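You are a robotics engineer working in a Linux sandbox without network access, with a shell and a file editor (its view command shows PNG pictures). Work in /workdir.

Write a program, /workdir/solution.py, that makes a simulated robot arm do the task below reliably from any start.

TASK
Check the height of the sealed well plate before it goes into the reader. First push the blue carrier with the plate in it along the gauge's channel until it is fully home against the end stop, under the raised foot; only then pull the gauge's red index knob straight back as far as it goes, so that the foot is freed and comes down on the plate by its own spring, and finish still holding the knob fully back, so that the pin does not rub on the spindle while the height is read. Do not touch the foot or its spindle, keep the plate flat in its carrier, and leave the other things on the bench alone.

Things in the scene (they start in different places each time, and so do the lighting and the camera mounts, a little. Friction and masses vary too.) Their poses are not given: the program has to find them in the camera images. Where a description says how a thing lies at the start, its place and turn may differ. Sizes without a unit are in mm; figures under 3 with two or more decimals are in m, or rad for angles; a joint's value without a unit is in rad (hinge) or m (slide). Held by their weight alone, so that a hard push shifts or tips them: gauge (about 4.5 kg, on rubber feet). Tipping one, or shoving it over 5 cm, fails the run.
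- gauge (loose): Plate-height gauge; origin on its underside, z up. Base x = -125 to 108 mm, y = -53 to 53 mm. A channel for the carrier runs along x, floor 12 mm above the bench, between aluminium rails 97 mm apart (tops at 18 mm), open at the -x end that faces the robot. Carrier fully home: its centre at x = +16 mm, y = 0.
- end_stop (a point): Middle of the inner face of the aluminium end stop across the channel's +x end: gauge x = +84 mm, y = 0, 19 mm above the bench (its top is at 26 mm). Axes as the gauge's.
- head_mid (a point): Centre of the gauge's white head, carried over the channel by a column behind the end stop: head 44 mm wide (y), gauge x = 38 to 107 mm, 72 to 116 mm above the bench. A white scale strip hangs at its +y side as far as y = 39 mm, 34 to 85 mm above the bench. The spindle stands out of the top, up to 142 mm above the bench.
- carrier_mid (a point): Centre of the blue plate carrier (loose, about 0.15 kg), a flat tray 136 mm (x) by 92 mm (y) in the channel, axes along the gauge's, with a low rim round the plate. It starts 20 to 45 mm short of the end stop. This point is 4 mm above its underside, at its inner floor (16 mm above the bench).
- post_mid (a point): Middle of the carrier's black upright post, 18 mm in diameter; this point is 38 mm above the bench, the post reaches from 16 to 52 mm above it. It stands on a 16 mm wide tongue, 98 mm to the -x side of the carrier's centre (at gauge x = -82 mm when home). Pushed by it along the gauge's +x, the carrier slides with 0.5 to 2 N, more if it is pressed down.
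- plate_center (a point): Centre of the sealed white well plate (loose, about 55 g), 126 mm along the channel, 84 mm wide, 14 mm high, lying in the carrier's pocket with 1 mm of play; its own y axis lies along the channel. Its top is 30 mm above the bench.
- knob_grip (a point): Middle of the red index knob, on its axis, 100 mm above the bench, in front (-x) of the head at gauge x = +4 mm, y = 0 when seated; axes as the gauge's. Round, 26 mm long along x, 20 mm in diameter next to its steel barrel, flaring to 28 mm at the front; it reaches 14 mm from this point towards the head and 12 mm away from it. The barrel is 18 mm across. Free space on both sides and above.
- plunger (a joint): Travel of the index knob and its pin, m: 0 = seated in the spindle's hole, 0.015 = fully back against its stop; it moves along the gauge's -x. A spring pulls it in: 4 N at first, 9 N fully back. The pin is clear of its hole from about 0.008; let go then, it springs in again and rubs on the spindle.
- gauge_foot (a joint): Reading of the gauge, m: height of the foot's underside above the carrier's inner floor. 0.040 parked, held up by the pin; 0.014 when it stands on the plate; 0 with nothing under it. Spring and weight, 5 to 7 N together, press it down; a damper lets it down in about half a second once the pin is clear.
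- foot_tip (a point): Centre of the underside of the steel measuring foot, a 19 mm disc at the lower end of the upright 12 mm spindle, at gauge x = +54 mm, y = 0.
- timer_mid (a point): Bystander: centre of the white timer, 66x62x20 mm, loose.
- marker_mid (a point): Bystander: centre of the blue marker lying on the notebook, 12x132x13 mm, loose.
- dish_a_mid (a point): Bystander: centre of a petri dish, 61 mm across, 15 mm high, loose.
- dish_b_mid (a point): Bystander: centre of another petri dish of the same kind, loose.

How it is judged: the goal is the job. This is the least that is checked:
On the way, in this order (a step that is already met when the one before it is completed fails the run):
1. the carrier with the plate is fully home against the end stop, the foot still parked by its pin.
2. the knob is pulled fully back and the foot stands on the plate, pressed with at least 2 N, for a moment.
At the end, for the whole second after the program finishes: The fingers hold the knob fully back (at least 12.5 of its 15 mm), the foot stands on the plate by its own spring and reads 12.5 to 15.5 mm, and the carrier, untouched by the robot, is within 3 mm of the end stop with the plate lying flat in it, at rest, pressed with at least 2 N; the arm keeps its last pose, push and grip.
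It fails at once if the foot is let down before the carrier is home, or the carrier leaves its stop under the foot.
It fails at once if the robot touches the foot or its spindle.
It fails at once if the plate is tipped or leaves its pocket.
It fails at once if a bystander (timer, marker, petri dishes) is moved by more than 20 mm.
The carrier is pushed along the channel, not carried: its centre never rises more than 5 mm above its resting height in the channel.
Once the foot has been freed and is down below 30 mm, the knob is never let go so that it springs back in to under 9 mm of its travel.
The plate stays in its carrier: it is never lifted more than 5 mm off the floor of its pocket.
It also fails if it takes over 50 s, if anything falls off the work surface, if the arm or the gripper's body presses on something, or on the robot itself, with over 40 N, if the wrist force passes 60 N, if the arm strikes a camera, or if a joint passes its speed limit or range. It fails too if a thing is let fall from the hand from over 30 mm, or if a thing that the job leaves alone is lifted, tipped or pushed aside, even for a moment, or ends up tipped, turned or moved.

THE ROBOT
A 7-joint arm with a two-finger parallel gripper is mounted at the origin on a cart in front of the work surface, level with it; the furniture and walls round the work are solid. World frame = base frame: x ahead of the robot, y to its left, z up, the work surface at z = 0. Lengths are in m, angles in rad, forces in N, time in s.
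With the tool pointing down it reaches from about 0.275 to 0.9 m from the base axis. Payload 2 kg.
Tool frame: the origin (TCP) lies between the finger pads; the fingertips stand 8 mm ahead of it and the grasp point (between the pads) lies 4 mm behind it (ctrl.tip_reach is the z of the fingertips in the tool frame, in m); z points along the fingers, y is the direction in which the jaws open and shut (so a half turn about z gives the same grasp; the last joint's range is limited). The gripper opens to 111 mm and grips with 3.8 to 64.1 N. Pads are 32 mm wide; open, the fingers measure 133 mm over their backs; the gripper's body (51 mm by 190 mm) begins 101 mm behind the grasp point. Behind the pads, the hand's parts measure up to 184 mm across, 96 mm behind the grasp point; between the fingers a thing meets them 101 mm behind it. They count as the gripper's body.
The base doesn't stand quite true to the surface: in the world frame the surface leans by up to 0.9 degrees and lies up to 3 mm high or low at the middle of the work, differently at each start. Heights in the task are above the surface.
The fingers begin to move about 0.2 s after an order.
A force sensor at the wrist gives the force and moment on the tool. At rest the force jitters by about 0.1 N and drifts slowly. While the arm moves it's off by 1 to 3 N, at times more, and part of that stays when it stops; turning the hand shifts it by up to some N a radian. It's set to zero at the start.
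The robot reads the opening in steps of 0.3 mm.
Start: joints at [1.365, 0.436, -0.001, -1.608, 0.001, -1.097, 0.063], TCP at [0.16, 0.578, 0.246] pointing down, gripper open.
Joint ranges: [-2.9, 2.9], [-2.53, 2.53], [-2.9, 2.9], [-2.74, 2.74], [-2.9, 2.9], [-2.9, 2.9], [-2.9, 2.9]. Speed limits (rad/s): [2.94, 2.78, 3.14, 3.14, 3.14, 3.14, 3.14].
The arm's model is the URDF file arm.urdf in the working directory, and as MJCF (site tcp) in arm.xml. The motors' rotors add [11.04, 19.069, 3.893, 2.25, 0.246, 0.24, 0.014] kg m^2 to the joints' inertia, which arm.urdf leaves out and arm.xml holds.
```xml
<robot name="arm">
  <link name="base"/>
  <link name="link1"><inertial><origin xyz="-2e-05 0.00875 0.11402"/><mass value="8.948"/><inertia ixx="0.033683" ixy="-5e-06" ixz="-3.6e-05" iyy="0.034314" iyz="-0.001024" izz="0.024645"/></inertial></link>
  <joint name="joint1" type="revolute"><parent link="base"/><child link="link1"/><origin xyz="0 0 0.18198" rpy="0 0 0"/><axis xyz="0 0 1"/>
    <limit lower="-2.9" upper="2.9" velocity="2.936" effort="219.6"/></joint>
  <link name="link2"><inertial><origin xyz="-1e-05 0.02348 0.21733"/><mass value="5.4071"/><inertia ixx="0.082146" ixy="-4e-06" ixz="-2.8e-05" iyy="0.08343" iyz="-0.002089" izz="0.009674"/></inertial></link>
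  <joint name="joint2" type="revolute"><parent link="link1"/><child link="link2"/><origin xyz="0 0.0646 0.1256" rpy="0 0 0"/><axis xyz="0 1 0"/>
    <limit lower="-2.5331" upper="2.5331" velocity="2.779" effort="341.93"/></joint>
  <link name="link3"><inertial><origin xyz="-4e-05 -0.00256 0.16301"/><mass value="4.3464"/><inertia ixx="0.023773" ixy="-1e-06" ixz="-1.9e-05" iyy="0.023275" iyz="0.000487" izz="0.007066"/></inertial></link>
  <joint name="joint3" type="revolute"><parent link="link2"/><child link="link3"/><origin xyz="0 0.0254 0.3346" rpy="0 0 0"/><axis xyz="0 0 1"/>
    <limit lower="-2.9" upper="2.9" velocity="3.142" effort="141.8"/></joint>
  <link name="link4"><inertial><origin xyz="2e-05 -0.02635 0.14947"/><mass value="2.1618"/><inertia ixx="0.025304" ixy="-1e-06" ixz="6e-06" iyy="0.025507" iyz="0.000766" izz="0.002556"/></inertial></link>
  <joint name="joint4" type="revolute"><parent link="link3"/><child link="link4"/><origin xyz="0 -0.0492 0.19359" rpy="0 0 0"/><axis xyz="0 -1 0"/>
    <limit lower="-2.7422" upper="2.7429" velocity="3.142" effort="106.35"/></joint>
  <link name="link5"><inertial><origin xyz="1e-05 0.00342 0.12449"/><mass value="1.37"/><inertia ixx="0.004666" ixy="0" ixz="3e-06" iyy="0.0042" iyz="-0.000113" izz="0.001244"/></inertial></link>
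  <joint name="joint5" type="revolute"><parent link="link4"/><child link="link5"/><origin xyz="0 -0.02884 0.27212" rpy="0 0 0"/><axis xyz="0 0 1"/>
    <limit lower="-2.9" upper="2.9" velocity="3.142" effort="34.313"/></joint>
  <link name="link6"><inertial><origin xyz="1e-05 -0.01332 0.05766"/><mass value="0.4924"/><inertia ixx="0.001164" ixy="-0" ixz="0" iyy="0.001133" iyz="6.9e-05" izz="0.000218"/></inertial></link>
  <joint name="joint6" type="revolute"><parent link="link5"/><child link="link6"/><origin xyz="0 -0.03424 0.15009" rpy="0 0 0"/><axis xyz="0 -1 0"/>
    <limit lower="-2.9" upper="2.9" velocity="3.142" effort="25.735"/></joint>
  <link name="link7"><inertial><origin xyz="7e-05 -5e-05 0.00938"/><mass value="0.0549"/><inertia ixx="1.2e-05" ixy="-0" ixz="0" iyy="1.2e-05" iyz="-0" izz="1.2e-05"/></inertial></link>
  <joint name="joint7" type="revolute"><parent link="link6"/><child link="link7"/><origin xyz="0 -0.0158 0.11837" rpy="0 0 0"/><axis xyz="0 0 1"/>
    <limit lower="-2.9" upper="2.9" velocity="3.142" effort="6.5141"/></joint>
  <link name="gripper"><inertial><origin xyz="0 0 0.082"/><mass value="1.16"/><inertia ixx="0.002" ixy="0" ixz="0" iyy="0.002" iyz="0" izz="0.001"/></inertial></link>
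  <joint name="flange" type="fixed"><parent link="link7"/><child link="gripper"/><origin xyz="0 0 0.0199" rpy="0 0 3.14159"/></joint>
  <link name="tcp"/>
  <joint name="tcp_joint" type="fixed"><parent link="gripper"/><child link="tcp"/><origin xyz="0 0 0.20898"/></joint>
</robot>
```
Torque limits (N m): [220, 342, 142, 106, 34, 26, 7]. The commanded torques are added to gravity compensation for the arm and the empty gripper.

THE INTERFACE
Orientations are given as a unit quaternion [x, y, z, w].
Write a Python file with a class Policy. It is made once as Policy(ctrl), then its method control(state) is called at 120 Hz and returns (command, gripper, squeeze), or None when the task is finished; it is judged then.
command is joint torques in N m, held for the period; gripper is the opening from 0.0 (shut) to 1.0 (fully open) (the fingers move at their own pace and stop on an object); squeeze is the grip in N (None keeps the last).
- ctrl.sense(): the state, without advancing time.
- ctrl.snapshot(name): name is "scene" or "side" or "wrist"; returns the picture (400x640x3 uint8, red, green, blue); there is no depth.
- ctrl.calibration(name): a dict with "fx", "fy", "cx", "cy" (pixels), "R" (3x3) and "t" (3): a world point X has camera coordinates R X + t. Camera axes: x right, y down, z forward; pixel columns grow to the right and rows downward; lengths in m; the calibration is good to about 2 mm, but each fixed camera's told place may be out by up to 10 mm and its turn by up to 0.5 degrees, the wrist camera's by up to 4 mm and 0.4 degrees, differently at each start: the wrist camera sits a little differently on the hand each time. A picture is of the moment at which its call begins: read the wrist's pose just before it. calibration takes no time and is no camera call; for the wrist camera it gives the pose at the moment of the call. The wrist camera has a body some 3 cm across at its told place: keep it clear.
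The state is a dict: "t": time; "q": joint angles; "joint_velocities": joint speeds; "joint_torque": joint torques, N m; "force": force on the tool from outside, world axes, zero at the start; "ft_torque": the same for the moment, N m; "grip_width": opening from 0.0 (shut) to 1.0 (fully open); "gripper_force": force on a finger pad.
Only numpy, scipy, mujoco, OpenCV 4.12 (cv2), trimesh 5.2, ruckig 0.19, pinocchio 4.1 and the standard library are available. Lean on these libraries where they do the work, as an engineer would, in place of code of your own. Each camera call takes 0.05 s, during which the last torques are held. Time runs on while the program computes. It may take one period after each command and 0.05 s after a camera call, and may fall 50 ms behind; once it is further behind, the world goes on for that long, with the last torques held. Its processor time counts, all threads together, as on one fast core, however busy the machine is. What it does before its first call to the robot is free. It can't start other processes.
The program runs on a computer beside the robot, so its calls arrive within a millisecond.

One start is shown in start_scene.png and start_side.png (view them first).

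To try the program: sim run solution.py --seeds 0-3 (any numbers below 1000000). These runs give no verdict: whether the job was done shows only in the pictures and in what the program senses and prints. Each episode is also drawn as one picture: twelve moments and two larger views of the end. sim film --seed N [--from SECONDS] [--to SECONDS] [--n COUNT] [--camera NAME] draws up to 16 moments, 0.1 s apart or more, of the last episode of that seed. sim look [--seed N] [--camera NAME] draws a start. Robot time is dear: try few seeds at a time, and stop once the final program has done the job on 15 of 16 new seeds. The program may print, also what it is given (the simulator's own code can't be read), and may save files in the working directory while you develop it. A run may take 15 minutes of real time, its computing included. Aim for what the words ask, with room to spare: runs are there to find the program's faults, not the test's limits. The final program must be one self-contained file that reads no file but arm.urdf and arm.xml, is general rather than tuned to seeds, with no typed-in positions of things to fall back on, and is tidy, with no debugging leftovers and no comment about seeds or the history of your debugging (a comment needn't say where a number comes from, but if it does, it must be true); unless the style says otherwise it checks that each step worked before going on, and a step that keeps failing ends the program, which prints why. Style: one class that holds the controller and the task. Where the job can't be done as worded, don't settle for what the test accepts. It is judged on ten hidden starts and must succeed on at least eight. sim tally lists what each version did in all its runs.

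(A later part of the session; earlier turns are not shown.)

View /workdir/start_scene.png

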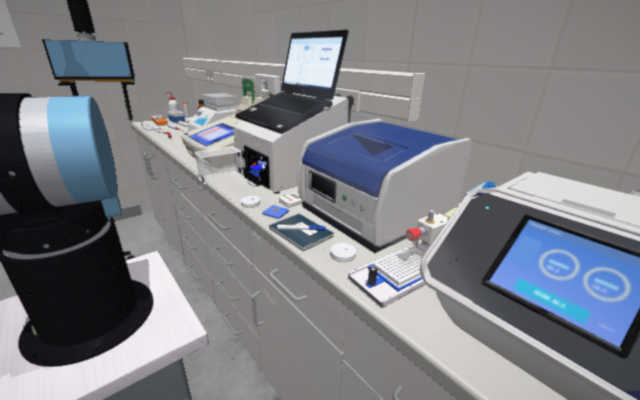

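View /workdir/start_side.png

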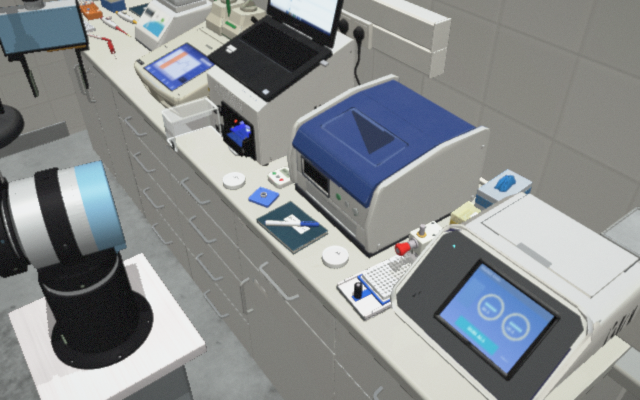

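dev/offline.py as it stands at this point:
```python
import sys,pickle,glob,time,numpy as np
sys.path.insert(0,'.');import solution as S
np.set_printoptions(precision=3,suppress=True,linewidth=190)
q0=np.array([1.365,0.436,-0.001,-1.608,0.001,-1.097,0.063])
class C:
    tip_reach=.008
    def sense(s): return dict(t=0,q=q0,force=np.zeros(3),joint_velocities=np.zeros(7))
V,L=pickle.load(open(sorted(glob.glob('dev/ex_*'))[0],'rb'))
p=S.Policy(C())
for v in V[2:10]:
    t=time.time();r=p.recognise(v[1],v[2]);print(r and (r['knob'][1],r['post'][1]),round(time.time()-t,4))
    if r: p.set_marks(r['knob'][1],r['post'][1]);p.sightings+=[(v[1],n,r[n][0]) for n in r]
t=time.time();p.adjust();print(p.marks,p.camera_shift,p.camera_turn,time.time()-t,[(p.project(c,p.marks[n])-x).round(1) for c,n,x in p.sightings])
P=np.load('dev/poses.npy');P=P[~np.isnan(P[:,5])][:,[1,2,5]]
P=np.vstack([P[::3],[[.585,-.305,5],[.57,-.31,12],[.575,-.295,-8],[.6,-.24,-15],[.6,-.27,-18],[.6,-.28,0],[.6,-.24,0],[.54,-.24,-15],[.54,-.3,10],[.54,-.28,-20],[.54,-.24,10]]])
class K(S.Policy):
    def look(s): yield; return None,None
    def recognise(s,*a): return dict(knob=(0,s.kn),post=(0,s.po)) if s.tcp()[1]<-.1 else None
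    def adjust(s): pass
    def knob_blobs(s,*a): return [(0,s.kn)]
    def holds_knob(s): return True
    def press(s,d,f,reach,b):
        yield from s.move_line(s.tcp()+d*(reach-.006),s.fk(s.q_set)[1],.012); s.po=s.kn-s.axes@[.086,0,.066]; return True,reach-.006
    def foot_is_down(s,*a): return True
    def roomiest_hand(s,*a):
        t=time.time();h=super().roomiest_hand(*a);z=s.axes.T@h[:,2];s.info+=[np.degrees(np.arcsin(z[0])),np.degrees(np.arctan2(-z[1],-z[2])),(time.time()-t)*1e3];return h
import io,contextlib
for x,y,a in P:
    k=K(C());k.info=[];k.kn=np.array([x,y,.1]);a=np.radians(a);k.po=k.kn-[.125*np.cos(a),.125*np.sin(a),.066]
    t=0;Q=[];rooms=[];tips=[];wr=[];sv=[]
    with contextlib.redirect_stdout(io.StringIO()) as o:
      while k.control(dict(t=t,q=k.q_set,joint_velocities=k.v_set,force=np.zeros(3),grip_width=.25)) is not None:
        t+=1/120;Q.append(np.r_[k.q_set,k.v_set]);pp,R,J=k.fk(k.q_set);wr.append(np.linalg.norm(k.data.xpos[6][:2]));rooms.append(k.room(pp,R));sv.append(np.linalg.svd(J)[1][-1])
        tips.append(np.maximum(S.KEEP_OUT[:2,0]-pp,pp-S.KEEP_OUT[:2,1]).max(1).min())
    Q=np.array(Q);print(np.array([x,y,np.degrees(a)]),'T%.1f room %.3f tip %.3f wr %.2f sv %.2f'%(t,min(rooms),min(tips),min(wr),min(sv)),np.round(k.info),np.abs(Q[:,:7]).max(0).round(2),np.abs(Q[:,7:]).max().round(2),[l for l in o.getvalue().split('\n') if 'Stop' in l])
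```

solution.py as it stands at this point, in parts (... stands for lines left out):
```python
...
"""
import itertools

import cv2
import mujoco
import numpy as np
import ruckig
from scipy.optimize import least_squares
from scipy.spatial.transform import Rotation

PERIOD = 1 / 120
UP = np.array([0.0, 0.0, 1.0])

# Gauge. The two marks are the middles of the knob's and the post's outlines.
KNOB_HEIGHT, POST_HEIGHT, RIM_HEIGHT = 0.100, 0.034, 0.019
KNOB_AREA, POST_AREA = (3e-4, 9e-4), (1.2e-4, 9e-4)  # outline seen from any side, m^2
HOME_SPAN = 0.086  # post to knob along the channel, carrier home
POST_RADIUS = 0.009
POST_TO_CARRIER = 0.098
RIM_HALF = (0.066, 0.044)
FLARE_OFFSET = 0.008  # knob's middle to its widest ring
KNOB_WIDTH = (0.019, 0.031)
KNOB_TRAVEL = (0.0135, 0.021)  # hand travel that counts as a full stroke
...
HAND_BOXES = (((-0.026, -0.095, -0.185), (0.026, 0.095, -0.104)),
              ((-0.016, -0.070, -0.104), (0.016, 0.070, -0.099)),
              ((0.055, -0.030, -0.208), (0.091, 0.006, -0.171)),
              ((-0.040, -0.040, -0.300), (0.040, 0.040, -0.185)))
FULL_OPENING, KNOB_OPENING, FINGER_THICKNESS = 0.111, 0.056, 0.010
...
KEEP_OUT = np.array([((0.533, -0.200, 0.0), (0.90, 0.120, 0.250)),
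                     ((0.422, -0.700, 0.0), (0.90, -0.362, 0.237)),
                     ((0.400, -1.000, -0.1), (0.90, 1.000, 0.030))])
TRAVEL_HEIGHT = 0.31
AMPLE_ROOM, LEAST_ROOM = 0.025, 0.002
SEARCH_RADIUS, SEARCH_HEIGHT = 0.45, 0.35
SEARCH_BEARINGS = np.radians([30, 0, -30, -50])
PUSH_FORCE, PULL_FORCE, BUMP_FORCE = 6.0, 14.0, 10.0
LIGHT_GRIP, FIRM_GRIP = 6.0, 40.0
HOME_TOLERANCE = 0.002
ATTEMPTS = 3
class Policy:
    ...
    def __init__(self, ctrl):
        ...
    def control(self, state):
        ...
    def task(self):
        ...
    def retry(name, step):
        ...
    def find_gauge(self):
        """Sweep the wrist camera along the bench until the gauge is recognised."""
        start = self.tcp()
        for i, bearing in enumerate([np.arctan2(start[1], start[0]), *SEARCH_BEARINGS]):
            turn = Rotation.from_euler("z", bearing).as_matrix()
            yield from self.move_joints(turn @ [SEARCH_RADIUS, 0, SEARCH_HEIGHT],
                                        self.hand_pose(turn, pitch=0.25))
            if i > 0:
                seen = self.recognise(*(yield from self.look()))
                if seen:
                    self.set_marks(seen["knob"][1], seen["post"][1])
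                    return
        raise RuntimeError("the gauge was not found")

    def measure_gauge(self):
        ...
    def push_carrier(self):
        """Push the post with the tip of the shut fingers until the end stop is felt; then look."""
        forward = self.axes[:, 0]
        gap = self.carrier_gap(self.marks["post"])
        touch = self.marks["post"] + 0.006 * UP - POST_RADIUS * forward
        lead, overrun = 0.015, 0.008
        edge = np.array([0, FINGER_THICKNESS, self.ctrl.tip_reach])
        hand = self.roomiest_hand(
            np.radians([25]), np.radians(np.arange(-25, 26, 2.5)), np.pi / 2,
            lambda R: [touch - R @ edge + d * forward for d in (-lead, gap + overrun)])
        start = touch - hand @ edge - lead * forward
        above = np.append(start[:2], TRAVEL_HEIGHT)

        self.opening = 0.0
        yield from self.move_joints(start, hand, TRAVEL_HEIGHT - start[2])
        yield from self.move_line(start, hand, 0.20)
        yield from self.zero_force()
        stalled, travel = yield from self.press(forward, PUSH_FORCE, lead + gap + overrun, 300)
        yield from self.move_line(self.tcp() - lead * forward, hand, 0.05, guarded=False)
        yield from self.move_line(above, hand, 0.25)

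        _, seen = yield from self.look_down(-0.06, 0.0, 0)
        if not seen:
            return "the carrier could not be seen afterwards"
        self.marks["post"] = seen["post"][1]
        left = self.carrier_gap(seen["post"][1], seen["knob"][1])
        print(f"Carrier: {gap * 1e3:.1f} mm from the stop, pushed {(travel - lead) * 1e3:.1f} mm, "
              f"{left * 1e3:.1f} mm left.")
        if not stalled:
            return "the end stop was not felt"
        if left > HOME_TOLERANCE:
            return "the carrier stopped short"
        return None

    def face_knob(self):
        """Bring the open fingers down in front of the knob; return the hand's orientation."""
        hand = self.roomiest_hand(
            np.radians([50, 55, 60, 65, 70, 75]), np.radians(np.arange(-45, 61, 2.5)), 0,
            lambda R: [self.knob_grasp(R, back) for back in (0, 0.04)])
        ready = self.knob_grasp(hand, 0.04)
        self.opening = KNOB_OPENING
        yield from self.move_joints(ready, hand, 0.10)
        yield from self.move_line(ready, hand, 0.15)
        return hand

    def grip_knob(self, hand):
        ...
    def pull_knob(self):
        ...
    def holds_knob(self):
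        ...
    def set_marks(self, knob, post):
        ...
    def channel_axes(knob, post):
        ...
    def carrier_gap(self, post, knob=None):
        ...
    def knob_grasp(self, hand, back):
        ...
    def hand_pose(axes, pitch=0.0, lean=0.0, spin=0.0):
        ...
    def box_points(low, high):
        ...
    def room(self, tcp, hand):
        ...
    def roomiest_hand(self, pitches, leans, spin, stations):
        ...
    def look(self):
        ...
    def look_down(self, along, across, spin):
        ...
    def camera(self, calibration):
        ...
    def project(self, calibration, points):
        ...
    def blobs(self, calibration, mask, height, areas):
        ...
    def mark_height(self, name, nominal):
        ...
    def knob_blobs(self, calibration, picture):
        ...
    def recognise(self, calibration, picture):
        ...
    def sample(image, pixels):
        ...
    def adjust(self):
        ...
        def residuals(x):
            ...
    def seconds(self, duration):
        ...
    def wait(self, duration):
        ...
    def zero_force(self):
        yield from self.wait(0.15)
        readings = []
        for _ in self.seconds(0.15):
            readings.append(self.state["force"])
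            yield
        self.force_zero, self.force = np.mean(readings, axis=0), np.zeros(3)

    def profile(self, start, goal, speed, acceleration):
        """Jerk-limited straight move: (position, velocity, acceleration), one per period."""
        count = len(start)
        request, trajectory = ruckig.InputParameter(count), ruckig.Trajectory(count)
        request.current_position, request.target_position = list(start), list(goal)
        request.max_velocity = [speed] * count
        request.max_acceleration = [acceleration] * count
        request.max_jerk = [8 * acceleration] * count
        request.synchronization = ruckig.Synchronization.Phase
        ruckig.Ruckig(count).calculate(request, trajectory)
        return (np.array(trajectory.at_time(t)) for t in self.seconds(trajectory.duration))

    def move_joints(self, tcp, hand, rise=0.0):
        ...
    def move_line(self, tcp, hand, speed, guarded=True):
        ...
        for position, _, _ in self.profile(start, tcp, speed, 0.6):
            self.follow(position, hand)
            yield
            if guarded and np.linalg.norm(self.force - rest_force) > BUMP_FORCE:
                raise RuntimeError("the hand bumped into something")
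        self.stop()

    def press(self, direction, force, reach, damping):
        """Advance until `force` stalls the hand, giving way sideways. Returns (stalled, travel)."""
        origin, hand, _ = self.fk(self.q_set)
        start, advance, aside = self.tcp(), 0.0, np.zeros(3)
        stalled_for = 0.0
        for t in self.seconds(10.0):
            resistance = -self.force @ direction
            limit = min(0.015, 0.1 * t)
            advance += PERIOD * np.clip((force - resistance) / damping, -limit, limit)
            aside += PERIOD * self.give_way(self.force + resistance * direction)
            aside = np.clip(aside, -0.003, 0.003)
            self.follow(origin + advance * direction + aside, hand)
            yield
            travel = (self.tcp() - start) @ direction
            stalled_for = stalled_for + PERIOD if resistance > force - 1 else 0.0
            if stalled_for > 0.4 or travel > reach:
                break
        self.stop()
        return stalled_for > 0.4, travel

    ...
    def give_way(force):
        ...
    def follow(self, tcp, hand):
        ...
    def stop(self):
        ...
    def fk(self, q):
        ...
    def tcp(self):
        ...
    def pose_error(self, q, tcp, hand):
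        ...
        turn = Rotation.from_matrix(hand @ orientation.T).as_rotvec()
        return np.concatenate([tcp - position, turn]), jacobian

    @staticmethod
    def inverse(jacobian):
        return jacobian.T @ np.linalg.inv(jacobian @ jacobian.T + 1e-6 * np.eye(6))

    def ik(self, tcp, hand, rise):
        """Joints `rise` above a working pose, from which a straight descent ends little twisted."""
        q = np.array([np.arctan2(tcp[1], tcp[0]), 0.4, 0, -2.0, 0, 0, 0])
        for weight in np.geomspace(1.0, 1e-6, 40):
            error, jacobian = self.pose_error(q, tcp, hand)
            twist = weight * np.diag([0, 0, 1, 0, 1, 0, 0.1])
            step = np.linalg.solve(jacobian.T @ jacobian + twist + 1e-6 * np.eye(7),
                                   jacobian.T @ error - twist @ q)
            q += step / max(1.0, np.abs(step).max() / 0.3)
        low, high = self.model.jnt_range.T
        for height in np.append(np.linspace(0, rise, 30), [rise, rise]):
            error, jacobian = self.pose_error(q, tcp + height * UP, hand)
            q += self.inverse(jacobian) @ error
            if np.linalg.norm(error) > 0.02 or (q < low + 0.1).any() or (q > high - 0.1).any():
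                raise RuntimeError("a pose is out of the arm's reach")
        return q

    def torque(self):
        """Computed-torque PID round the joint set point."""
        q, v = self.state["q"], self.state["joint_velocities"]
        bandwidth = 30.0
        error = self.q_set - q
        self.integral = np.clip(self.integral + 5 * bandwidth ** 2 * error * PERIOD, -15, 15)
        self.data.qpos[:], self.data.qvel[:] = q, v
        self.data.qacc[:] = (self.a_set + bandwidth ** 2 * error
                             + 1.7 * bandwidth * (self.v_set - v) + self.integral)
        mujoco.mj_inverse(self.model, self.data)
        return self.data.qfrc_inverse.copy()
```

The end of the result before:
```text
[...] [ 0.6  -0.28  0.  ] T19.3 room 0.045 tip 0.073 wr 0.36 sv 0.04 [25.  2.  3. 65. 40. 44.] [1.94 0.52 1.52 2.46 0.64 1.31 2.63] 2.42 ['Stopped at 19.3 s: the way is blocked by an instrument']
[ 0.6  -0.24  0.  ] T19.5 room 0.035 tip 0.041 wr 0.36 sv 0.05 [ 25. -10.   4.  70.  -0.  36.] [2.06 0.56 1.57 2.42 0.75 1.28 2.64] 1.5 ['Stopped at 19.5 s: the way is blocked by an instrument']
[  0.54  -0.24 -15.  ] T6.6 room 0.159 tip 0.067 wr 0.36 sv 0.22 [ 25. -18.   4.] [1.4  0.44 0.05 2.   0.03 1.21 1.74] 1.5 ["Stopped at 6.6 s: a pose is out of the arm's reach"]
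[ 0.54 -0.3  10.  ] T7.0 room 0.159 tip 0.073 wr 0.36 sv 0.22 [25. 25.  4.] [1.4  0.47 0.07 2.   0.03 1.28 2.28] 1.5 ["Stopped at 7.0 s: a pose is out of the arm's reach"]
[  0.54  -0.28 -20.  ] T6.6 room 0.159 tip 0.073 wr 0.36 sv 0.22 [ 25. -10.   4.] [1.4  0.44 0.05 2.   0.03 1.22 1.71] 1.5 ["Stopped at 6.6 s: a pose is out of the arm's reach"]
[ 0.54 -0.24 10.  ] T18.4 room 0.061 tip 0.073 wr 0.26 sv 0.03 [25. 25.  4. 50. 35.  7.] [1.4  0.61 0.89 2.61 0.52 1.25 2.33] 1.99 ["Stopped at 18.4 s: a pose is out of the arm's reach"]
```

```bash
cd /workdir; python - <<'E'
s=open('solution.py').read()
s=s.replace("np.diag([0, 0, 1, 0, 1, 0, 0.1])","np.diag([0, 0, 1, 0, 0.1, 0, 0.02])")
s=s.replace("np.radians([25]),","np.radians([5]),")
s=s.replace('''        yield from self.move_joints(ready, hand, 0.10)
''','''        yield from self.move_joints(ready - 0.09 * self.axes[:, 0] + 0.14 * UP,
                                    self.hand_pose(self.axes, pitch=0.4))
        yield from self.move_joints(ready, hand, 0.08)
''')
open('solution.py','w').write(s)
E
python dev/offline.py | tail -25
```

```text
[  0.559  -0.262 -17.508] T26.7 room 0.021 tip 0.051 wr 0.28 sv 0.05 [  5. -10.   5.  60.  -5.  31.] [1.41 0.76 0.07 2.6  0.35 1.23 2.11] 1.5 []
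[ 0.561 -0.257 -3.946] T26.8 room 0.033 tip 0.047 wr 0.31 sv 0.06 [ 5. -7.  5. 50. 18. 10.] [1.41 0.63 0.06 2.53 0.31 1.25 2.3 ] 1.5 []
[  0.58   -0.255 -13.889] T21.3 room 0.034 tip 0.054 wr 0.36 sv 0.01 [  5. -12.   5.  70. -15.  52.] [1.41 0.64 0.44 2.15 2.78 1.25 1.76] 1.5 ['Stopped at 21.3 s: the way is blocked by an instrument']
[  0.56   -0.265 -17.722] T26.7 room 0.020 tip 0.054 wr 0.28 sv 0.05 [  5. -10.   5.  60.  -5.  30.] [1.41 0.76 0.07 2.6  0.35 1.23 2.11] 1.5 []
[  0.575  -0.26  -16.207] T29.4 room 0.002 tip 0.049 wr 0.27 sv 0.01 [  5. -12.   5.  70. -12.  51.] [1.41 0.94 0.45 2.63 2.78 1.59 1.73] 1.5 []
[  0.565  -0.259 -16.168] T29.3 room 0.012 tip 0.049 wr 0.27 sv 0.01 [  5. -12.   5.  65.  -8.  41.] [1.41 0.85 0.46 2.62 2.79 1.41 1.74] 1.5 []
[ 0.558 -0.261 -8.86 ] T26.7 room 0.027 tip 0.053 wr 0.31 sv 0.05 [ 5. -7.  5. 50.  7. 11.] [1.41 0.61 0.06 2.52 0.35 1.24 2.21] 1.5 []
[  0.557  -0.281 -18.426] T26.8 room 0.019 tip 0.065 wr 0.27 sv 0.06 [ 5. -5.  5. 65.  8. 41.] [1.41 0.86 0.06 2.62 0.18 1.44 1.92] 1.5 []
[ 0.547 -0.291  5.21 ] T27.3 room 0.013 tip 0.009 wr 0.27 sv 0.08 [ 5.  7.  5. 50. 47.  7.] [1.41 0.85 0.14 2.61 0.43 1.4  2.2 ] 1.5 []
[ 0.569 -0.27  -1.101] T26.9 room 0.031 tip 0.057 wr 0.30 sv 0.07 [ 5. -3.  4. 50. 30. 10.] [1.41 0.69 0.06 2.53 0.35 1.27 2.21] 1.5 []
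[  0.552  -0.28  -16.253] T26.7 room 0.027 tip 0.064 wr 0.27 sv 0.06 [ 5. -5.  4. 60. 15. 27.] [1.41 0.79 0.06 2.6  0.19 1.26 1.98] 1.5 []
[  0.599  -0.252 -12.813] T21.3 room 0.030 tip 0.035 wr 0.36 sv 0.01 [  5. -15.   4.  75. -33.  47.] [1.41 0.67 0.4  2.12 2.74 1.26 1.76] 1.5 ['Stopped at 21.3 s: the way is blocked by an instrument']
[ 0.551 -0.252 -4.074] T26.8 room 0.038 tip 0.041 wr 0.29 sv 0.05 [ 5. -8.  4. 50. 20.  7.] [1.41 0.64 0.06 2.56 0.32 1.24 2.31] 1.5 []
[  0.565  -0.252 -13.724] T29.2 room 0.015 tip 0.045 wr 0.29 sv 0.01 [  5. -12.   4.  60.  -7.  27.] [1.41 0.75 0.45 2.59 2.79 1.24 1.77] 1.5 []
[ 0.585 -0.305  5.   ] T27.3 room 0.005 tip 0.007 wr 0.30 sv 0.10 [ 5. 10.  4. 50. 52. 40.] [1.41 0.87 0.16 2.52 0.41 1.38 2.18] 1.5 []
[ 0.57 -0.31 12.  ] T19.2 room 0.025 tip 0.021 wr 0.36 sv 0.15 [ 5. 20.  4. 50. 58. 43.] [1.41 0.66 0.34 2.22 0.45 1.32 2.32] 1.5 ['Stopped at 19.2 s: the way is blocked by an instrument']
[ 0.575 -0.295 -8.   ] T27.2 room 0.015 tip 0.047 wr 0.28 sv 0.08 [ 5.  0.  4. 60. 42. 42.] [1.41 0.91 0.07 2.56 0.29 1.47 1.97] 1.5 []
[  0.6   -0.24 -15.  ] T21.2 room 0.025 tip 0.034 wr 0.36 sv 0.01 [  5. -18.   4.  75. -35.  49.] [1.41 0.66 0.39 2.14 2.71 1.25 1.7 ] 1.5 ['Stopped at 21.2 s: the way is blocked by an instrument']
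[  0.6   -0.27 -18.  ] T21.1 room 0.024 tip 0.038 wr 0.36 sv 0.01 [  5. -15.   4.  70. -42.  47.] [1.41 0.67 0.42 2.12 2.73 1.27 1.69] 1.5 ['Stopped at 21.1 s: the way is blocked by an instrument']
[ 0.6  -0.28  0.  ] T19.2 room 0.040 tip 0.068 wr 0.36 sv 0.19 [ 5. -0.  4. 65. 40. 44.] [1.41 0.6  0.06 2.05 0.36 1.31 2.12] 1.5 ['Stopped at 19.2 s: the way is blocked by an instrument']
[ 0.6  -0.24  0.  ] T19.2 room 0.034 tip 0.041 wr 0.36 sv 0.18 [  5. -10.   4.  70.  -0.  36.] [1.41 0.62 0.06 2.05 0.34 1.28 2.35] 1.5 ['Stopped at 19.2 s: the way is blocked by an instrument']
[  0.54  -0.24 -15.  ] T28.8 room 0.033 tip 0.033 wr 0.30 sv 0.01 [  5. -15.   4.  50.  -7.  10.] [1.41 0.6  0.42 2.57 2.78 1.21 1.75] 1.5 []
[ 0.54 -0.3  10.  ] T27.5 room 0.006 tip -0.028 wr 0.26 sv 0.10 [ 5. 13.  4. 50. 53. 57.] [1.41 0.9  0.23 2.64 0.5  1.53 2.3 ] 1.5 []
[  0.54  -0.28 -20.  ] T26.3 room 0.029 tip 0.061 wr 0.28 sv 0.05 [ 5. -5.  3. 55.  8. 15.] [1.41 0.68 0.06 2.58 0.19 1.22 1.9 ] 1.5 []
[ 0.54 -0.24 10.  ] T19.2 room 0.028 tip 0.073 wr 0.36 sv 0.20 [ 5. -5.  3. 50. 35.  7.] [1.41 0.56 0.06 2.1  0.44 1.25 2.52] 1.5 ["Stopped at 19.2 s: a pose is out of the arm's reach"]
```

```bash
cd /workdir; python - <<'E'
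s=open('solution.py').read()
a=s.index('    def ik(self');b=s.index('    def torque(self')
s=s[:a]+'''    def ik(self, q, tcp, hand, slack):
        """Joints near q for a pose. With slack, the hand's aim gives way rather than let the
        upper arm and forearm twist, which carries the wrist through its straight position."""
        rows = np.array([5, 5, 5, 1, 1, 1])
        twist = slack * np.diag([0, 0, 0.1, 0, 0.02, 0, 0])
        for _ in range(4):
            error, jacobian = self.pose_error(q, tcp, hand)
            error, jacobian = rows * error, rows[:, None] * jacobian
            q = q + np.linalg.solve(jacobian.T @ jacobian + twist + 1e-5 * np.eye(7),
                                    jacobian.T @ error - twist @ q)
        return q

'''+s[b:]
a=s.index('    def profile(self');b=s.index('    def press(self')
s=s[:a]+'''    def profile(self, length, speed, acceleration):
        """Jerk-limited progress along a path: (place, speed, acceleration), one per period."""
        request, trajectory = ruckig.InputParameter(1), ruckig.Trajectory(1)
        request.current_position, request.target_position = [0.0], [length]
        request.max_velocity, request.max_acceleration = [speed], [acceleration]
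        request.max_jerk = [6 * acceleration]
        ruckig.Ruckig(1).calculate(request, trajectory)
        return (np.ravel(trajectory.at_time(t)) for t in self.seconds(trajectory.duration))

    def travel(self, tcp, hand, speed=0.5):
        """Long move: up first or down last, so that the hand crosses and turns while it is high."""
        start, start_hand, _ = self.fk(self.q_set)
        turn = Rotation.from_matrix(hand @ start_hand.T).as_rotvec()
        path, places, knots = [self.q_set], [start], [0.0]
        for s in np.linspace(0, 1, 21)[1:]:
            early, late = 1 - (1 - s) ** 3, s ** 3
            across, upward = (early, late) if tcp[2] < start[2] else (late, early)
            place = start + (tcp - start) * [across, across, upward]
            aim = Rotation.from_rotvec(across * turn).as_matrix() @ start_hand
            q = self.ik(path[-1], place, aim, slack=(4 * s * (1 - s)) ** 2)
            if (np.abs(q) > self.model.jnt_range[:, 1] - 0.05).any():
                raise RuntimeError("a pose is out of the arm's reach")
            if self.room(*self.fk(q)[:2]) < LEAST_ROOM:
                raise RuntimeError("the way is blocked by an instrument")
            knots.append(knots[-1] + np.hypot(np.linalg.norm(q - path[-1]) / 1.8,
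                                              np.linalg.norm(place - places[-1]) / speed) + 0.002)
            path.append(q)
            places.append(place)
        spline = CubicSpline(knots, path, bc_type="natural")

        yield from self.wait(4 * PERIOD)  # catch up with the time spent planning
        rest_force = self.force.copy()
        for s, rate, gain in self.profile(knots[-1], 1.0, 2.5):
            self.q_set, self.v_set = spline(s), spline(s, 1) * rate
            self.a_set = spline(s, 2) * rate ** 2 + spline(s, 1) * gain
            yield
            self.check_bump(rest_force)
        self.stop()

    def slide(self, tcp, hand, speed):
        """Short straight move."""
        yield from self.wait(4 * PERIOD)
        start, rest_force = self.fk(self.q_set)[0], self.force.copy()
        length = np.linalg.norm(tcp - start) + 1e-9
        for s, _, _ in self.profile(length, speed, 0.4):
            self.follow(start + (tcp - start) * s / length, hand)
            yield
            self.check_bump(rest_force)
        self.stop()

    def check_bump(self, rest_force):
        if np.linalg.norm(self.force - rest_force) > BUMP_FORCE:
            raise RuntimeError("the hand bumped into something")

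'''+s[b:]
s=s.replace("from scipy.optimize","from scipy.interpolate import CubicSpline\nfrom scipy.optimize")
a=s.index('        start = self.tcp()\n        for i, bearing');b=s.index('        raise RuntimeError("the gauge was not found")')
s=s[:a]+'''        for bearing in SEARCH_BEARINGS:
            turn = Rotation.from_euler("z", bearing).as_matrix()
            yield from self.travel(turn @ [SEARCH_RADIUS, 0, SEARCH_HEIGHT],
                                   self.hand_pose(turn, pitch=0.25))
            seen = self.recognise(*(yield from self.look()))
            if seen:
                self.set_marks(seen["knob"][1], seen["post"][1])
                return
'''+s[b:]
s=s.replace('''        above = np.append(start[:2], TRAVEL_HEIGHT)
''','')
s=s.replace('''        yield from self.move_joints(start, hand, TRAVEL_HEIGHT - start[2])
        yield from self.move_line(start, hand, 0.20)
''','''        yield from self.travel(start, hand, 0.25)
''')
s=s.replace('''        yield from self.move_line(self.tcp() - lead * forward, hand, 0.05, guarded=False)
        yield from self.move_line(above, hand, 0.25)
''','''        yield from self.slide(self.tcp() - lead * forward, hand, 0.05)
''')
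a=s.index('        yield from self.move_joints(ready - 0.09');b=s.index('        return hand\n')
s=s[:a]+"        yield from self.travel(ready, hand, 0.25)\n"+s[b:]
s=s.replace("self.move_line(","self.slide(").replace("self.move_joints(","self.travel(")
open('solution.py','w').write(s)
E
sed -i 's/s.move_line/s.slide/; s/np.abs(Q\[:,7:\]).max().round(2),/np.abs(Q[:,7:]).max().round(2),(np.abs(np.diff(Q[:,7:],axis=0)).max(0)*120).round(),/' dev/offline.py
python dev/offline.py | tail -25
```

```text
[  0.559  -0.262 -17.508] T26.6 room 0.027 tip 0.043 wr 0.28 sv 0.00 [  5. -10.   5.  60.  -5.  29.] [1.36 0.75 0.07 2.61 0.44 1.24 2.11] 1.75 [18.  5. 13. 10. 17. 15. 17.] []
[ 0.561 -0.257 -3.946] T26.1 room 0.033 tip 0.047 wr 0.31 sv 0.01 [ 5. -7.  5. 50. 18. 10.] [1.36 0.63 0.07 2.53 0.26 1.25 2.31] 1.76 [18.  4. 13.  9. 11.  9. 17.] []
[  0.58   -0.255 -13.889] T17.9 room 0.034 tip 0.054 wr 0.35 sv 0.22 [  5. -12.   5.  70. -15.  49.] [1.36 0.59 0.07 2.08 0.39 1.25 2.22] 1.74 [18.  5. 13. 10.  5. 14. 16.] ["Stopped at 17.9 s: a pose is out of the arm's reach"]
[  0.56   -0.265 -17.722] T26.7 room 0.025 tip 0.045 wr 0.28 sv 0.00 [  5. -10.   5.  60.  -5.  30.] [1.36 0.75 0.07 2.6  0.44 1.24 2.11] 1.75 [18.  5. 13.  9. 17. 15. 17.] []
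[  0.575  -0.26  -16.207] T17.9 room 0.036 tip 0.058 wr 0.35 sv 0.22 [  5. -12.   5.  70. -12.  69.] [1.36 0.58 0.07 2.1  0.4  1.24 2.19] 1.74 [18.  5. 13. 10.  1. 15. 11.] ["Stopped at 17.9 s: a pose is out of the arm's reach"]
[  0.565  -0.259 -16.168] T27.2 room 0.029 tip 0.037 wr 0.27 sv 0.00 [  5. -12.   6.  65.  -8.  43.] [1.36 0.84 0.07 2.63 0.69 1.4  2.21] 1.82 [18.  5. 13. 10. 28. 14. 31.] []
[ 0.558 -0.261 -8.86 ] T26.3 room 0.027 tip 0.047 wr 0.31 sv 0.02 [ 5. -7.  5. 50.  7. 11.] [1.36 0.6  0.07 2.52 0.36 1.24 2.22] 1.75 [18.  4. 13.  9. 15. 10. 14.] []
[  0.557  -0.281 -18.426] T26.2 room 0.028 tip 0.058 wr 0.27 sv 0.00 [ 5. -5.  5. 65.  8. 43.] [1.36 0.85 0.07 2.62 0.2  1.43 1.93] 1.76 [18.  5. 13.  9.  9. 14. 10.] []
[ 0.547 -0.291  5.21 ] T26.6 room 0.029 tip 0.051 wr 0.27 sv 0.00 [ 5.  7.  7. 50. 47. 10.] [1.36 0.84 0.07 2.62 0.17 1.39 2.2 ] 1.72 [18.  4. 13.  9.  9.  9. 10.] []
[ 0.569 -0.27  -1.101] T26.1 room 0.031 tip 0.057 wr 0.30 sv 0.02 [ 5. -3.  5. 50. 30. 10.] [1.36 0.69 0.07 2.53 0.15 1.27 2.24] 1.76 [18.  4. 13.  9.  9.  8. 15.] []
[  0.552  -0.28  -16.253] T26.1 room 0.030 tip 0.060 wr 0.27 sv 0.00 [ 5. -5.  5. 60. 15. 30.] [1.36 0.78 0.07 2.6  0.2  1.25 2.  ] 1.76 [18.  4. 13.  9.  9. 12. 11.] []
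[  0.599  -0.252 -12.813] T27.0 room 0.019 tip 0.035 wr 0.32 sv 0.12 [  5. -15.   5.  75. -33.  45.] [1.36 1.03 0.07 2.41 2.38 1.52 2.76] 1.74 [18.  6. 13. 11.  3. 13. 11.] []
[ 0.551 -0.252 -4.074] T26.0 room 0.038 tip 0.041 wr 0.29 sv 0.01 [ 5. -8.  4. 50. 20.  8.] [1.36 0.64 0.07 2.56 0.27 1.24 2.32] 1.76 [18.  4. 13.  9.  5.  9. 11.] []
[  0.565  -0.252 -13.724] T17.9 room 0.035 tip 0.062 wr 0.35 sv 0.22 [  5. -12.   4.  60.  -7.  21.] [1.36 0.57 0.07 2.11 0.4  1.24 2.25] 1.74 [18.  4. 13.  9.  1. 13. 12.] ["Stopped at 17.9 s: a pose is out of the arm's reach"]
[ 0.585 -0.305  5.   ] T26.9 room 0.022 tip 0.040 wr 0.30 sv 0.03 [ 5. 10.  4. 50. 52. 49.] [1.36 0.87 0.07 2.53 0.34 1.38 2.18] 1.69 [18.  4. 13.  9. 18.  8. 18.] []
[ 0.57 -0.31 12.  ] T27.1 room 0.014 tip 0.019 wr 0.28 sv 0.02 [ 5. 20.  6. 50. 58. 45.] [1.36 0.92 0.34 2.59 0.51 1.54 2.32] 1.67 [18.  4. 13.  9. 10.  7. 17.] []
[ 0.575 -0.295 -8.   ] T27.0 room 0.024 tip 0.057 wr 0.28 sv 0.01 [ 5.  0.  4. 60. 42. 47.] [1.36 0.9  0.07 2.56 0.47 1.47 2.01] 1.84 [18.  4. 13.  9. 17.  9. 16.] []
[  0.6   -0.24 -15.  ] T27.2 room 0.017 tip 0.034 wr 0.30 sv 0.11 [  5. -18.   5.  75. -35.  45.] [1.36 1.05 0.08 2.45 2.45 1.58 2.75] 1.73 [18.  6. 13. 12.  3. 15. 10.] []
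[  0.6   -0.27 -18.  ] T26.9 room 0.009 tip 0.038 wr 0.34 sv 0.14 [  5. -15.   4.  70. -42.  52.] [1.36 0.99 0.08 2.37 2.35 1.43 2.51] 1.74 [18.  7. 13. 12.  5. 15. 17.] []
[ 0.6  -0.28  0.  ] T26.5 room 0.022 tip 0.067 wr 0.29 sv 0.02 [ 5. -0.  4. 65. 40. 46.] [1.36 0.93 0.07 2.57 0.2  1.55 2.16] 1.75 [18.  4. 13.  9. 13.  8. 14.] []
[ 0.6  -0.24  0.  ] T18.0 room 0.034 tip 0.041 wr 0.35 sv 0.22 [  5. -10.   4.  70.  -0.  50.] [1.36 0.62 0.07 2.02 0.29 1.28 2.36] 1.75 [18.  4. 13.  9.  1.  9. 11.] ["Stopped at 18.0 s: a pose is out of the arm's reach"]
[  0.54  -0.24 -15.  ] T26.8 room 0.034 tip 0.033 wr 0.32 sv 0.06 [  5. -15.   4.  50.  -7.   8.] [1.36 0.62 0.15 2.41 2.37 1.24 2.77] 1.73 [18.  4. 13.  9.  3. 14. 12.] []
[ 0.54 -0.3  10.  ] T26.7 room 0.020 tip 0.033 wr 0.26 sv 0.00 [ 5. 13.  4. 50. 53. 53.] [1.36 0.89 0.11 2.65 0.25 1.53 2.31] 1.68 [18.  4. 13.  9.  6.  7.  9.] []
[  0.54  -0.28 -20.  ] T25.9 room 0.029 tip 0.059 wr 0.28 sv 0.00 [ 5. -5.  4. 55.  8. 18.] [1.36 0.68 0.07 2.58 0.2  1.24 1.92] 1.76 [18.  4. 13.  9.  6. 14. 10.] []
[ 0.54 -0.24 10.  ] T26.5 room 0.028 tip 0.033 wr 0.26 sv 0.01 [ 5. -5.  5. 50. 35.  9.] [1.36 0.73 0.07 2.65 0.24 1.25 2.54] 1.76 [18.  4. 13.  9. 11.  8. 11.] []
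```

```bash
cd /workdir; python - <<'E'
s=open('solution.py').read()
a=s.index('    def ik(self');b=s.index('    def torque(self')
s=s[:a]+'''    def ik(self, q, tcp, hand, joints, iterations):
        """Move `joints` of q towards a pose; where they cannot meet it, the aim gives way."""
        q, rows = q.copy(), np.array([5, 5, 5, 1, 1, 1])
        for _ in range(iterations):
            error, jacobian = self.pose_error(q, tcp, hand)
            step = np.linalg.lstsq(rows[:, None] * jacobian[:, joints], rows * error, rcond=None)[0]
            q[joints] += step / max(1.0, np.abs(step).max() / 0.4)
        return q

    def posture(self, tcp, hand):
        """Joints for a pose with the elbow up and the arm little twisted."""
        q = np.array([np.arctan2(tcp[1], tcp[0]), 0.4, 0, -2.0, 0, 0, 0])
        q = self.ik(self.ik(q, tcp, hand, BENDING, 12), tcp, hand, BENDING + TWISTING, 8)
        if np.linalg.norm(self.pose_error(q, tcp, hand)[0]) > 1e-4:
            raise RuntimeError("a pose is out of the arm's reach")
        return q

'''+s[b:]
s=s.replace('''            q = self.ik(path[-1], place, aim, slack=(4 * s * (1 - s)) ** 2)
''','''            q = path[-1].copy()
            q[TWISTING] = (path[0] + s * (goal - path[0]))[TWISTING]
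            q = self.ik(q, place, aim, BENDING, 3)
''')
s=s.replace('''        path, places, knots = [self.q_set], [start], [0.0]
''','''        goal = self.posture(tcp, hand)
        path, places, knots = [self.q_set], [start], [0.0]
''')
s=s.replace('''            if (np.abs(q) > self.model.jnt_range[:, 1] - 0.05).any():
                raise RuntimeError("a pose is out of the arm's reach")''','''            if (np.abs(q) > self.model.jnt_range[:, 1] - 0.04).any():
                raise RuntimeError("the way leads past a joint's limit")''')
s=s.replace('''UP = np.array([0.0, 0.0, 1.0])
''','''UP = np.array([0.0, 0.0, 1.0])
# Joint indices. Long moves interpolate the twisting joints, which avoids the wrist singularity.
BENDING, TWISTING = [0, 1, 3, 5, 6], [2, 4]
''')
open('solution.py','w').write(s)
E
python dev/offline.py | tail -25
```

```text
[  0.559  -0.262 -17.508] T26.0 room 0.027 tip 0.043 wr 0.28 sv 0.00 [  5. -10.   6.  60.  -5.  34.] [1.37 0.76 0.27 2.6  0.26 1.24 1.92] 1.74 [ 4.  4.  1.  9.  1. 12.  9.] []
[ 0.561 -0.257 -3.946] T25.9 room 0.033 tip 0.046 wr 0.31 sv 0.01 [ 5. -7.  6. 50. 18. 13.] [1.37 0.63 0.19 2.53 0.14 1.25 2.18] 1.75 [ 4.  4.  1.  9.  1.  8. 10.] []
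[  0.58   -0.255 -13.889] T26.3 room 0.026 tip 0.037 wr 0.27 sv 0.00 [  5. -12.   6.  70. -15.  56.] [1.37 0.97 0.29 2.61 0.47 1.62 2.02] 1.74 [ 4.  4.  1.  9.  1. 11. 10.] []
[  0.56   -0.265 -17.722] T26.0 room 0.025 tip 0.045 wr 0.28 sv 0.00 [  5. -10.   6.  60.  -5.  34.] [1.37 0.76 0.27 2.6  0.26 1.24 1.92] 1.74 [ 4.  4.  1.  9.  1. 12.  9.] []
[  0.575  -0.26  -16.207] T26.3 room 0.027 tip 0.041 wr 0.27 sv 0.00 [  5. -12.   6.  70. -12.  58.] [1.37 0.97 0.3  2.62 0.37 1.64 1.98] 1.74 [ 4.  4.  1.  9.  1. 12. 10.] []
[  0.565  -0.259 -16.168] T26.2 room 0.029 tip 0.041 wr 0.27 sv 0.00 [  5. -12.   6.  65.  -8.  47.] [1.37 0.86 0.31 2.62 0.33 1.43 2.  ] 1.74 [ 4.  4.  1.  9.  1. 12. 10.] []
[ 0.558 -0.261 -8.86 ] T25.8 room 0.027 tip 0.049 wr 0.31 sv 0.01 [ 5. -7.  6. 50.  7. 12.] [1.37 0.6  0.2  2.52 0.23 1.24 2.08] 1.75 [ 4.  4.  1.  9.  1.  9. 10.] []
[  0.557  -0.281 -18.426] T26.1 room 0.028 tip 0.058 wr 0.27 sv 0.00 [ 5. -5.  5. 65.  8. 28.] [1.37 0.86 0.15 2.62 0.09 1.44 1.82] 1.75 [ 4.  4.  0.  9.  1. 11.  9.] []
[ 0.547 -0.291  5.21 ] T26.4 room 0.029 tip 0.051 wr 0.27 sv 0.00 [ 5.  7.  4. 50. 47.  7.] [1.37 0.84 0.09 2.62 0.06 1.39 2.23] 1.74 [4. 4. 0. 9. 0. 7. 9.] []
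[ 0.569 -0.27  -1.101] T26.0 room 0.031 tip 0.057 wr 0.30 sv 0.01 [ 5. -3.  5. 50. 30. 10.] [1.37 0.69 0.1  2.53 0.07 1.27 2.16] 1.76 [4. 4. 0. 9. 1. 7. 9.] []
[  0.552  -0.28  -16.253] T26.0 room 0.030 tip 0.061 wr 0.27 sv 0.00 [ 5. -5.  4. 60. 15. 23.] [1.37 0.78 0.15 2.6  0.09 1.25 1.89] 1.75 [ 4.  4.  0.  9.  1. 10.  9.] []
[  0.599  -0.252 -12.813] T26.6 room 0.019 tip 0.034 wr 0.28 sv 0.01 [  5. -15.   4.  75. -33.  62.] [1.37 1.11 0.32 2.59 0.56 1.84 2.07] 1.74 [ 4.  5.  1.  9.  1. 11. 10.] []
[ 0.551 -0.252 -4.074] T25.9 room 0.036 tip 0.041 wr 0.29 sv 0.01 [ 5. -8.  4. 50. 20.  8.] [1.37 0.64 0.2  2.56 0.14 1.24 2.19] 1.75 [ 4.  4.  1.  9.  1.  8. 10.] []
[  0.565  -0.252 -13.724] T26.1 room 0.029 tip 0.036 wr 0.28 sv 0.00 [  5. -12.   4.  60.  -7.  21.] [1.37 0.76 0.3  2.59 0.41 1.24 2.05] 1.74 [ 4.  4.  1.  9.  1. 11. 10.] []
[ 0.585 -0.305  5.   ] T26.5 room 0.022 tip 0.040 wr 0.30 sv 0.02 [ 5. 10.  4. 50. 52. 41.] [1.37 0.86 0.14 2.53 0.15 1.38 2.2 ] 1.73 [4. 4. 0. 9. 0. 7. 9.] []
[ 0.57 -0.31 12.  ] T27.0 room 0.014 tip 0.017 wr 0.28 sv 0.02 [ 5. 20.  4. 50. 58. 41.] [1.37 0.93 0.39 2.59 0.11 1.55 2.44] 1.69 [4. 4. 1. 9. 0. 7. 9.] []
[ 0.575 -0.295 -8.   ] T26.3 room 0.024 tip 0.067 wr 0.28 sv 0.01 [ 5.  0.  4. 60. 42. 42.] [1.37 0.9  0.05 2.57 0.2  1.47 1.98] 1.75 [4. 4. 0. 9. 1. 8. 9.] []
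[  0.6   -0.24 -15.  ] T26.6 room 0.017 tip 0.024 wr 0.27 sv 0.01 [  5. -18.   4.  75. -35.  44.] [1.37 1.13 0.38 2.61 0.47 1.88 2.05] 1.73 [ 4.  5.  1. 10.  1. 13.  9.] []
[  0.6   -0.27 -18.  ] T26.5 room 0.014 tip 0.038 wr 0.29 sv 0.01 [  5. -15.   4.  70. -42.  47.] [1.37 1.05 0.33 2.56 0.63 1.72 1.98] 1.73 [ 4.  5.  1. 10.  1. 13.  8.] []
[ 0.6  -0.28  0.  ] T26.4 room 0.022 tip 0.067 wr 0.29 sv 0.02 [ 5. -0.  4. 65. 40. 53.] [1.37 0.95 0.05 2.56 0.2  1.56 2.12] 1.75 [4. 4. 0. 9. 1. 7. 9.] []
[ 0.6  -0.24  0.  ] T26.4 room 0.027 tip 0.031 wr 0.29 sv 0.01 [  5. -10.   3.  70.  -0.  50.] [1.37 0.94 0.2  2.56 0.7  1.5  2.24] 1.75 [ 4.  4.  1.  9.  1.  8. 10.] []
[  0.54  -0.24 -15.  ] T25.9 room 0.030 tip 0.029 wr 0.29 sv 0.00 [  5. -15.   4.  50.  -7.   8.] [1.37 0.59 0.37 2.58 0.41 1.24 2.09] 1.73 [ 4.  4.  1.  9.  1. 11. 10.] []
[ 0.54 -0.3  10.  ] T26.7 room 0.020 tip 0.032 wr 0.26 sv 0.00 [ 5. 13.  4. 50. 53. 43.] [1.37 0.9  0.2  2.64 0.11 1.54 2.36] 1.72 [4. 4. 0. 9. 0. 7. 9.] []
[  0.54  -0.28 -20.  ] T25.8 room 0.029 tip 0.059 wr 0.28 sv 0.00 [ 5. -5.  4. 55.  8. 14.] [1.37 0.68 0.15 2.58 0.09 1.24 1.8 ] 1.75 [ 4.  4.  0.  9.  1. 11.  9.] []
[ 0.54 -0.24 10.  ] T26.2 room 0.028 tip 0.032 wr 0.26 sv 0.01 [ 5. -5.  4. 50. 35.  7.] [1.37 0.74 0.14 2.65 0.19 1.25 2.45] 1.76 [ 4.  4.  0.  9.  0.  7. 10.] []
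```

```bash
cd /workdir; cat > dev/wrap.txt <<'E'

import pickle, time as _time
_Base = Policy
class Policy(_Base):
    def __init__(s, ctrl):
        s.log=[]; s.pics=[]; s.ev=[]; super().__init__(ctrl)
    def look(s):
        r = yield from super().look(); s.pics.append((s.state['t'],)+r+(dict(s.marks),s.camera_shift.copy(),s.camera_turn.copy())); return r
    def adjust(s):
        super().adjust()
        print('t %.1f knob'%s.state['t'],(s.marks['knob']*1e3).round(1),'post',(s.marks['post']*1e3).round(1),'yaw %.1f'%np.degrees(np.arctan2(s.axes[1,0],s.axes[0,0])),'cam',(s.camera_shift*1e3).round(1),np.degrees(s.camera_turn).round(2),'n',len(s.sightings),'res %.2f'%max(np.abs(s.project(c,s.marks[n])-x).max() for c,n,x in s.sightings if n=='knob'))
    def roomiest_hand(s,*a):
        h=super().roomiest_hand(*a); z=s.axes.T@h[:,2]; print('hand pitch %.0f lean %.0f room %.0f'%(np.degrees(np.arcsin(z[0])),np.degrees(np.arctan2(-z[1],-z[2])),1e3*min(s.room(p,h) for p in a[3](h)))); return h
    def press(s,*a):
        t=s.state['t']; r=yield from super().press(*a); s.ev.append((t,s.state['t'])); return r
    def control(s, st):
        r=super().control(st)
        s.log.append(np.r_[st['t'],s.tcp(),s.fk(s.q_set)[0],st['force'],s.force_zero,st['grip_width'],st['gripper_force'],st['q'],s.q_set])
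        if r is None:
            pickle.dump(dict(log=np.array(s.log),pics=s.pics,ev=s.ev,axes=s.axes,marks=s.marks),open('dev/run_%d_%d.pkl'%(round(s.marks['knob'][0]*1e3),round(-s.marks['knob'][1]*1e3)) if s.marks else 'dev/run_none.pkl','wb'))
        return r
E
cat solution.py dev/wrap.txt > trial.py; sim run trial.py --seeds 0
```

```text
seed 0: ran (32.67 s)
  peaks (forces smoothed over 0.04 s; joint_speed as a share of its limit): {'wrist_N': 8.31, 'joint_speed': 0.56}
  printed:
    t 7.8 knob [ 568.2 -259.6   97.1] post [ 463.2 -222.4   32.7] yaw -19.5 cam [1.2 3.1 2.8] [-0.27 -0.13  0.08] n 6 res 1.47
    hand pitch 5 lean -12 room 36
    Carrier: 25.4 mm from the stop, pushed 25.1 mm, 2.9 mm left.
    pushing the carrier home: the carrier stopped short
    hand pitch 5 lean -12 room 37
    Carrier: -0.4 mm from the stop, pushed -0.7 mm, 3.2 mm left.
    pushing the carrier home: the carrier stopped short
    hand pitch 5 lean -12 room 38
    Carrier: -0.2 mm from the stop, pushed -0.5 mm, 3.1 mm left.
    pushing the carrier home: the carrier stopped short
    Stopped at 31.3 s: pushing the carrier home failed 3 times
seed 0 drawn, picture: /workdir/pics/film_4_0.png
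1 run
```

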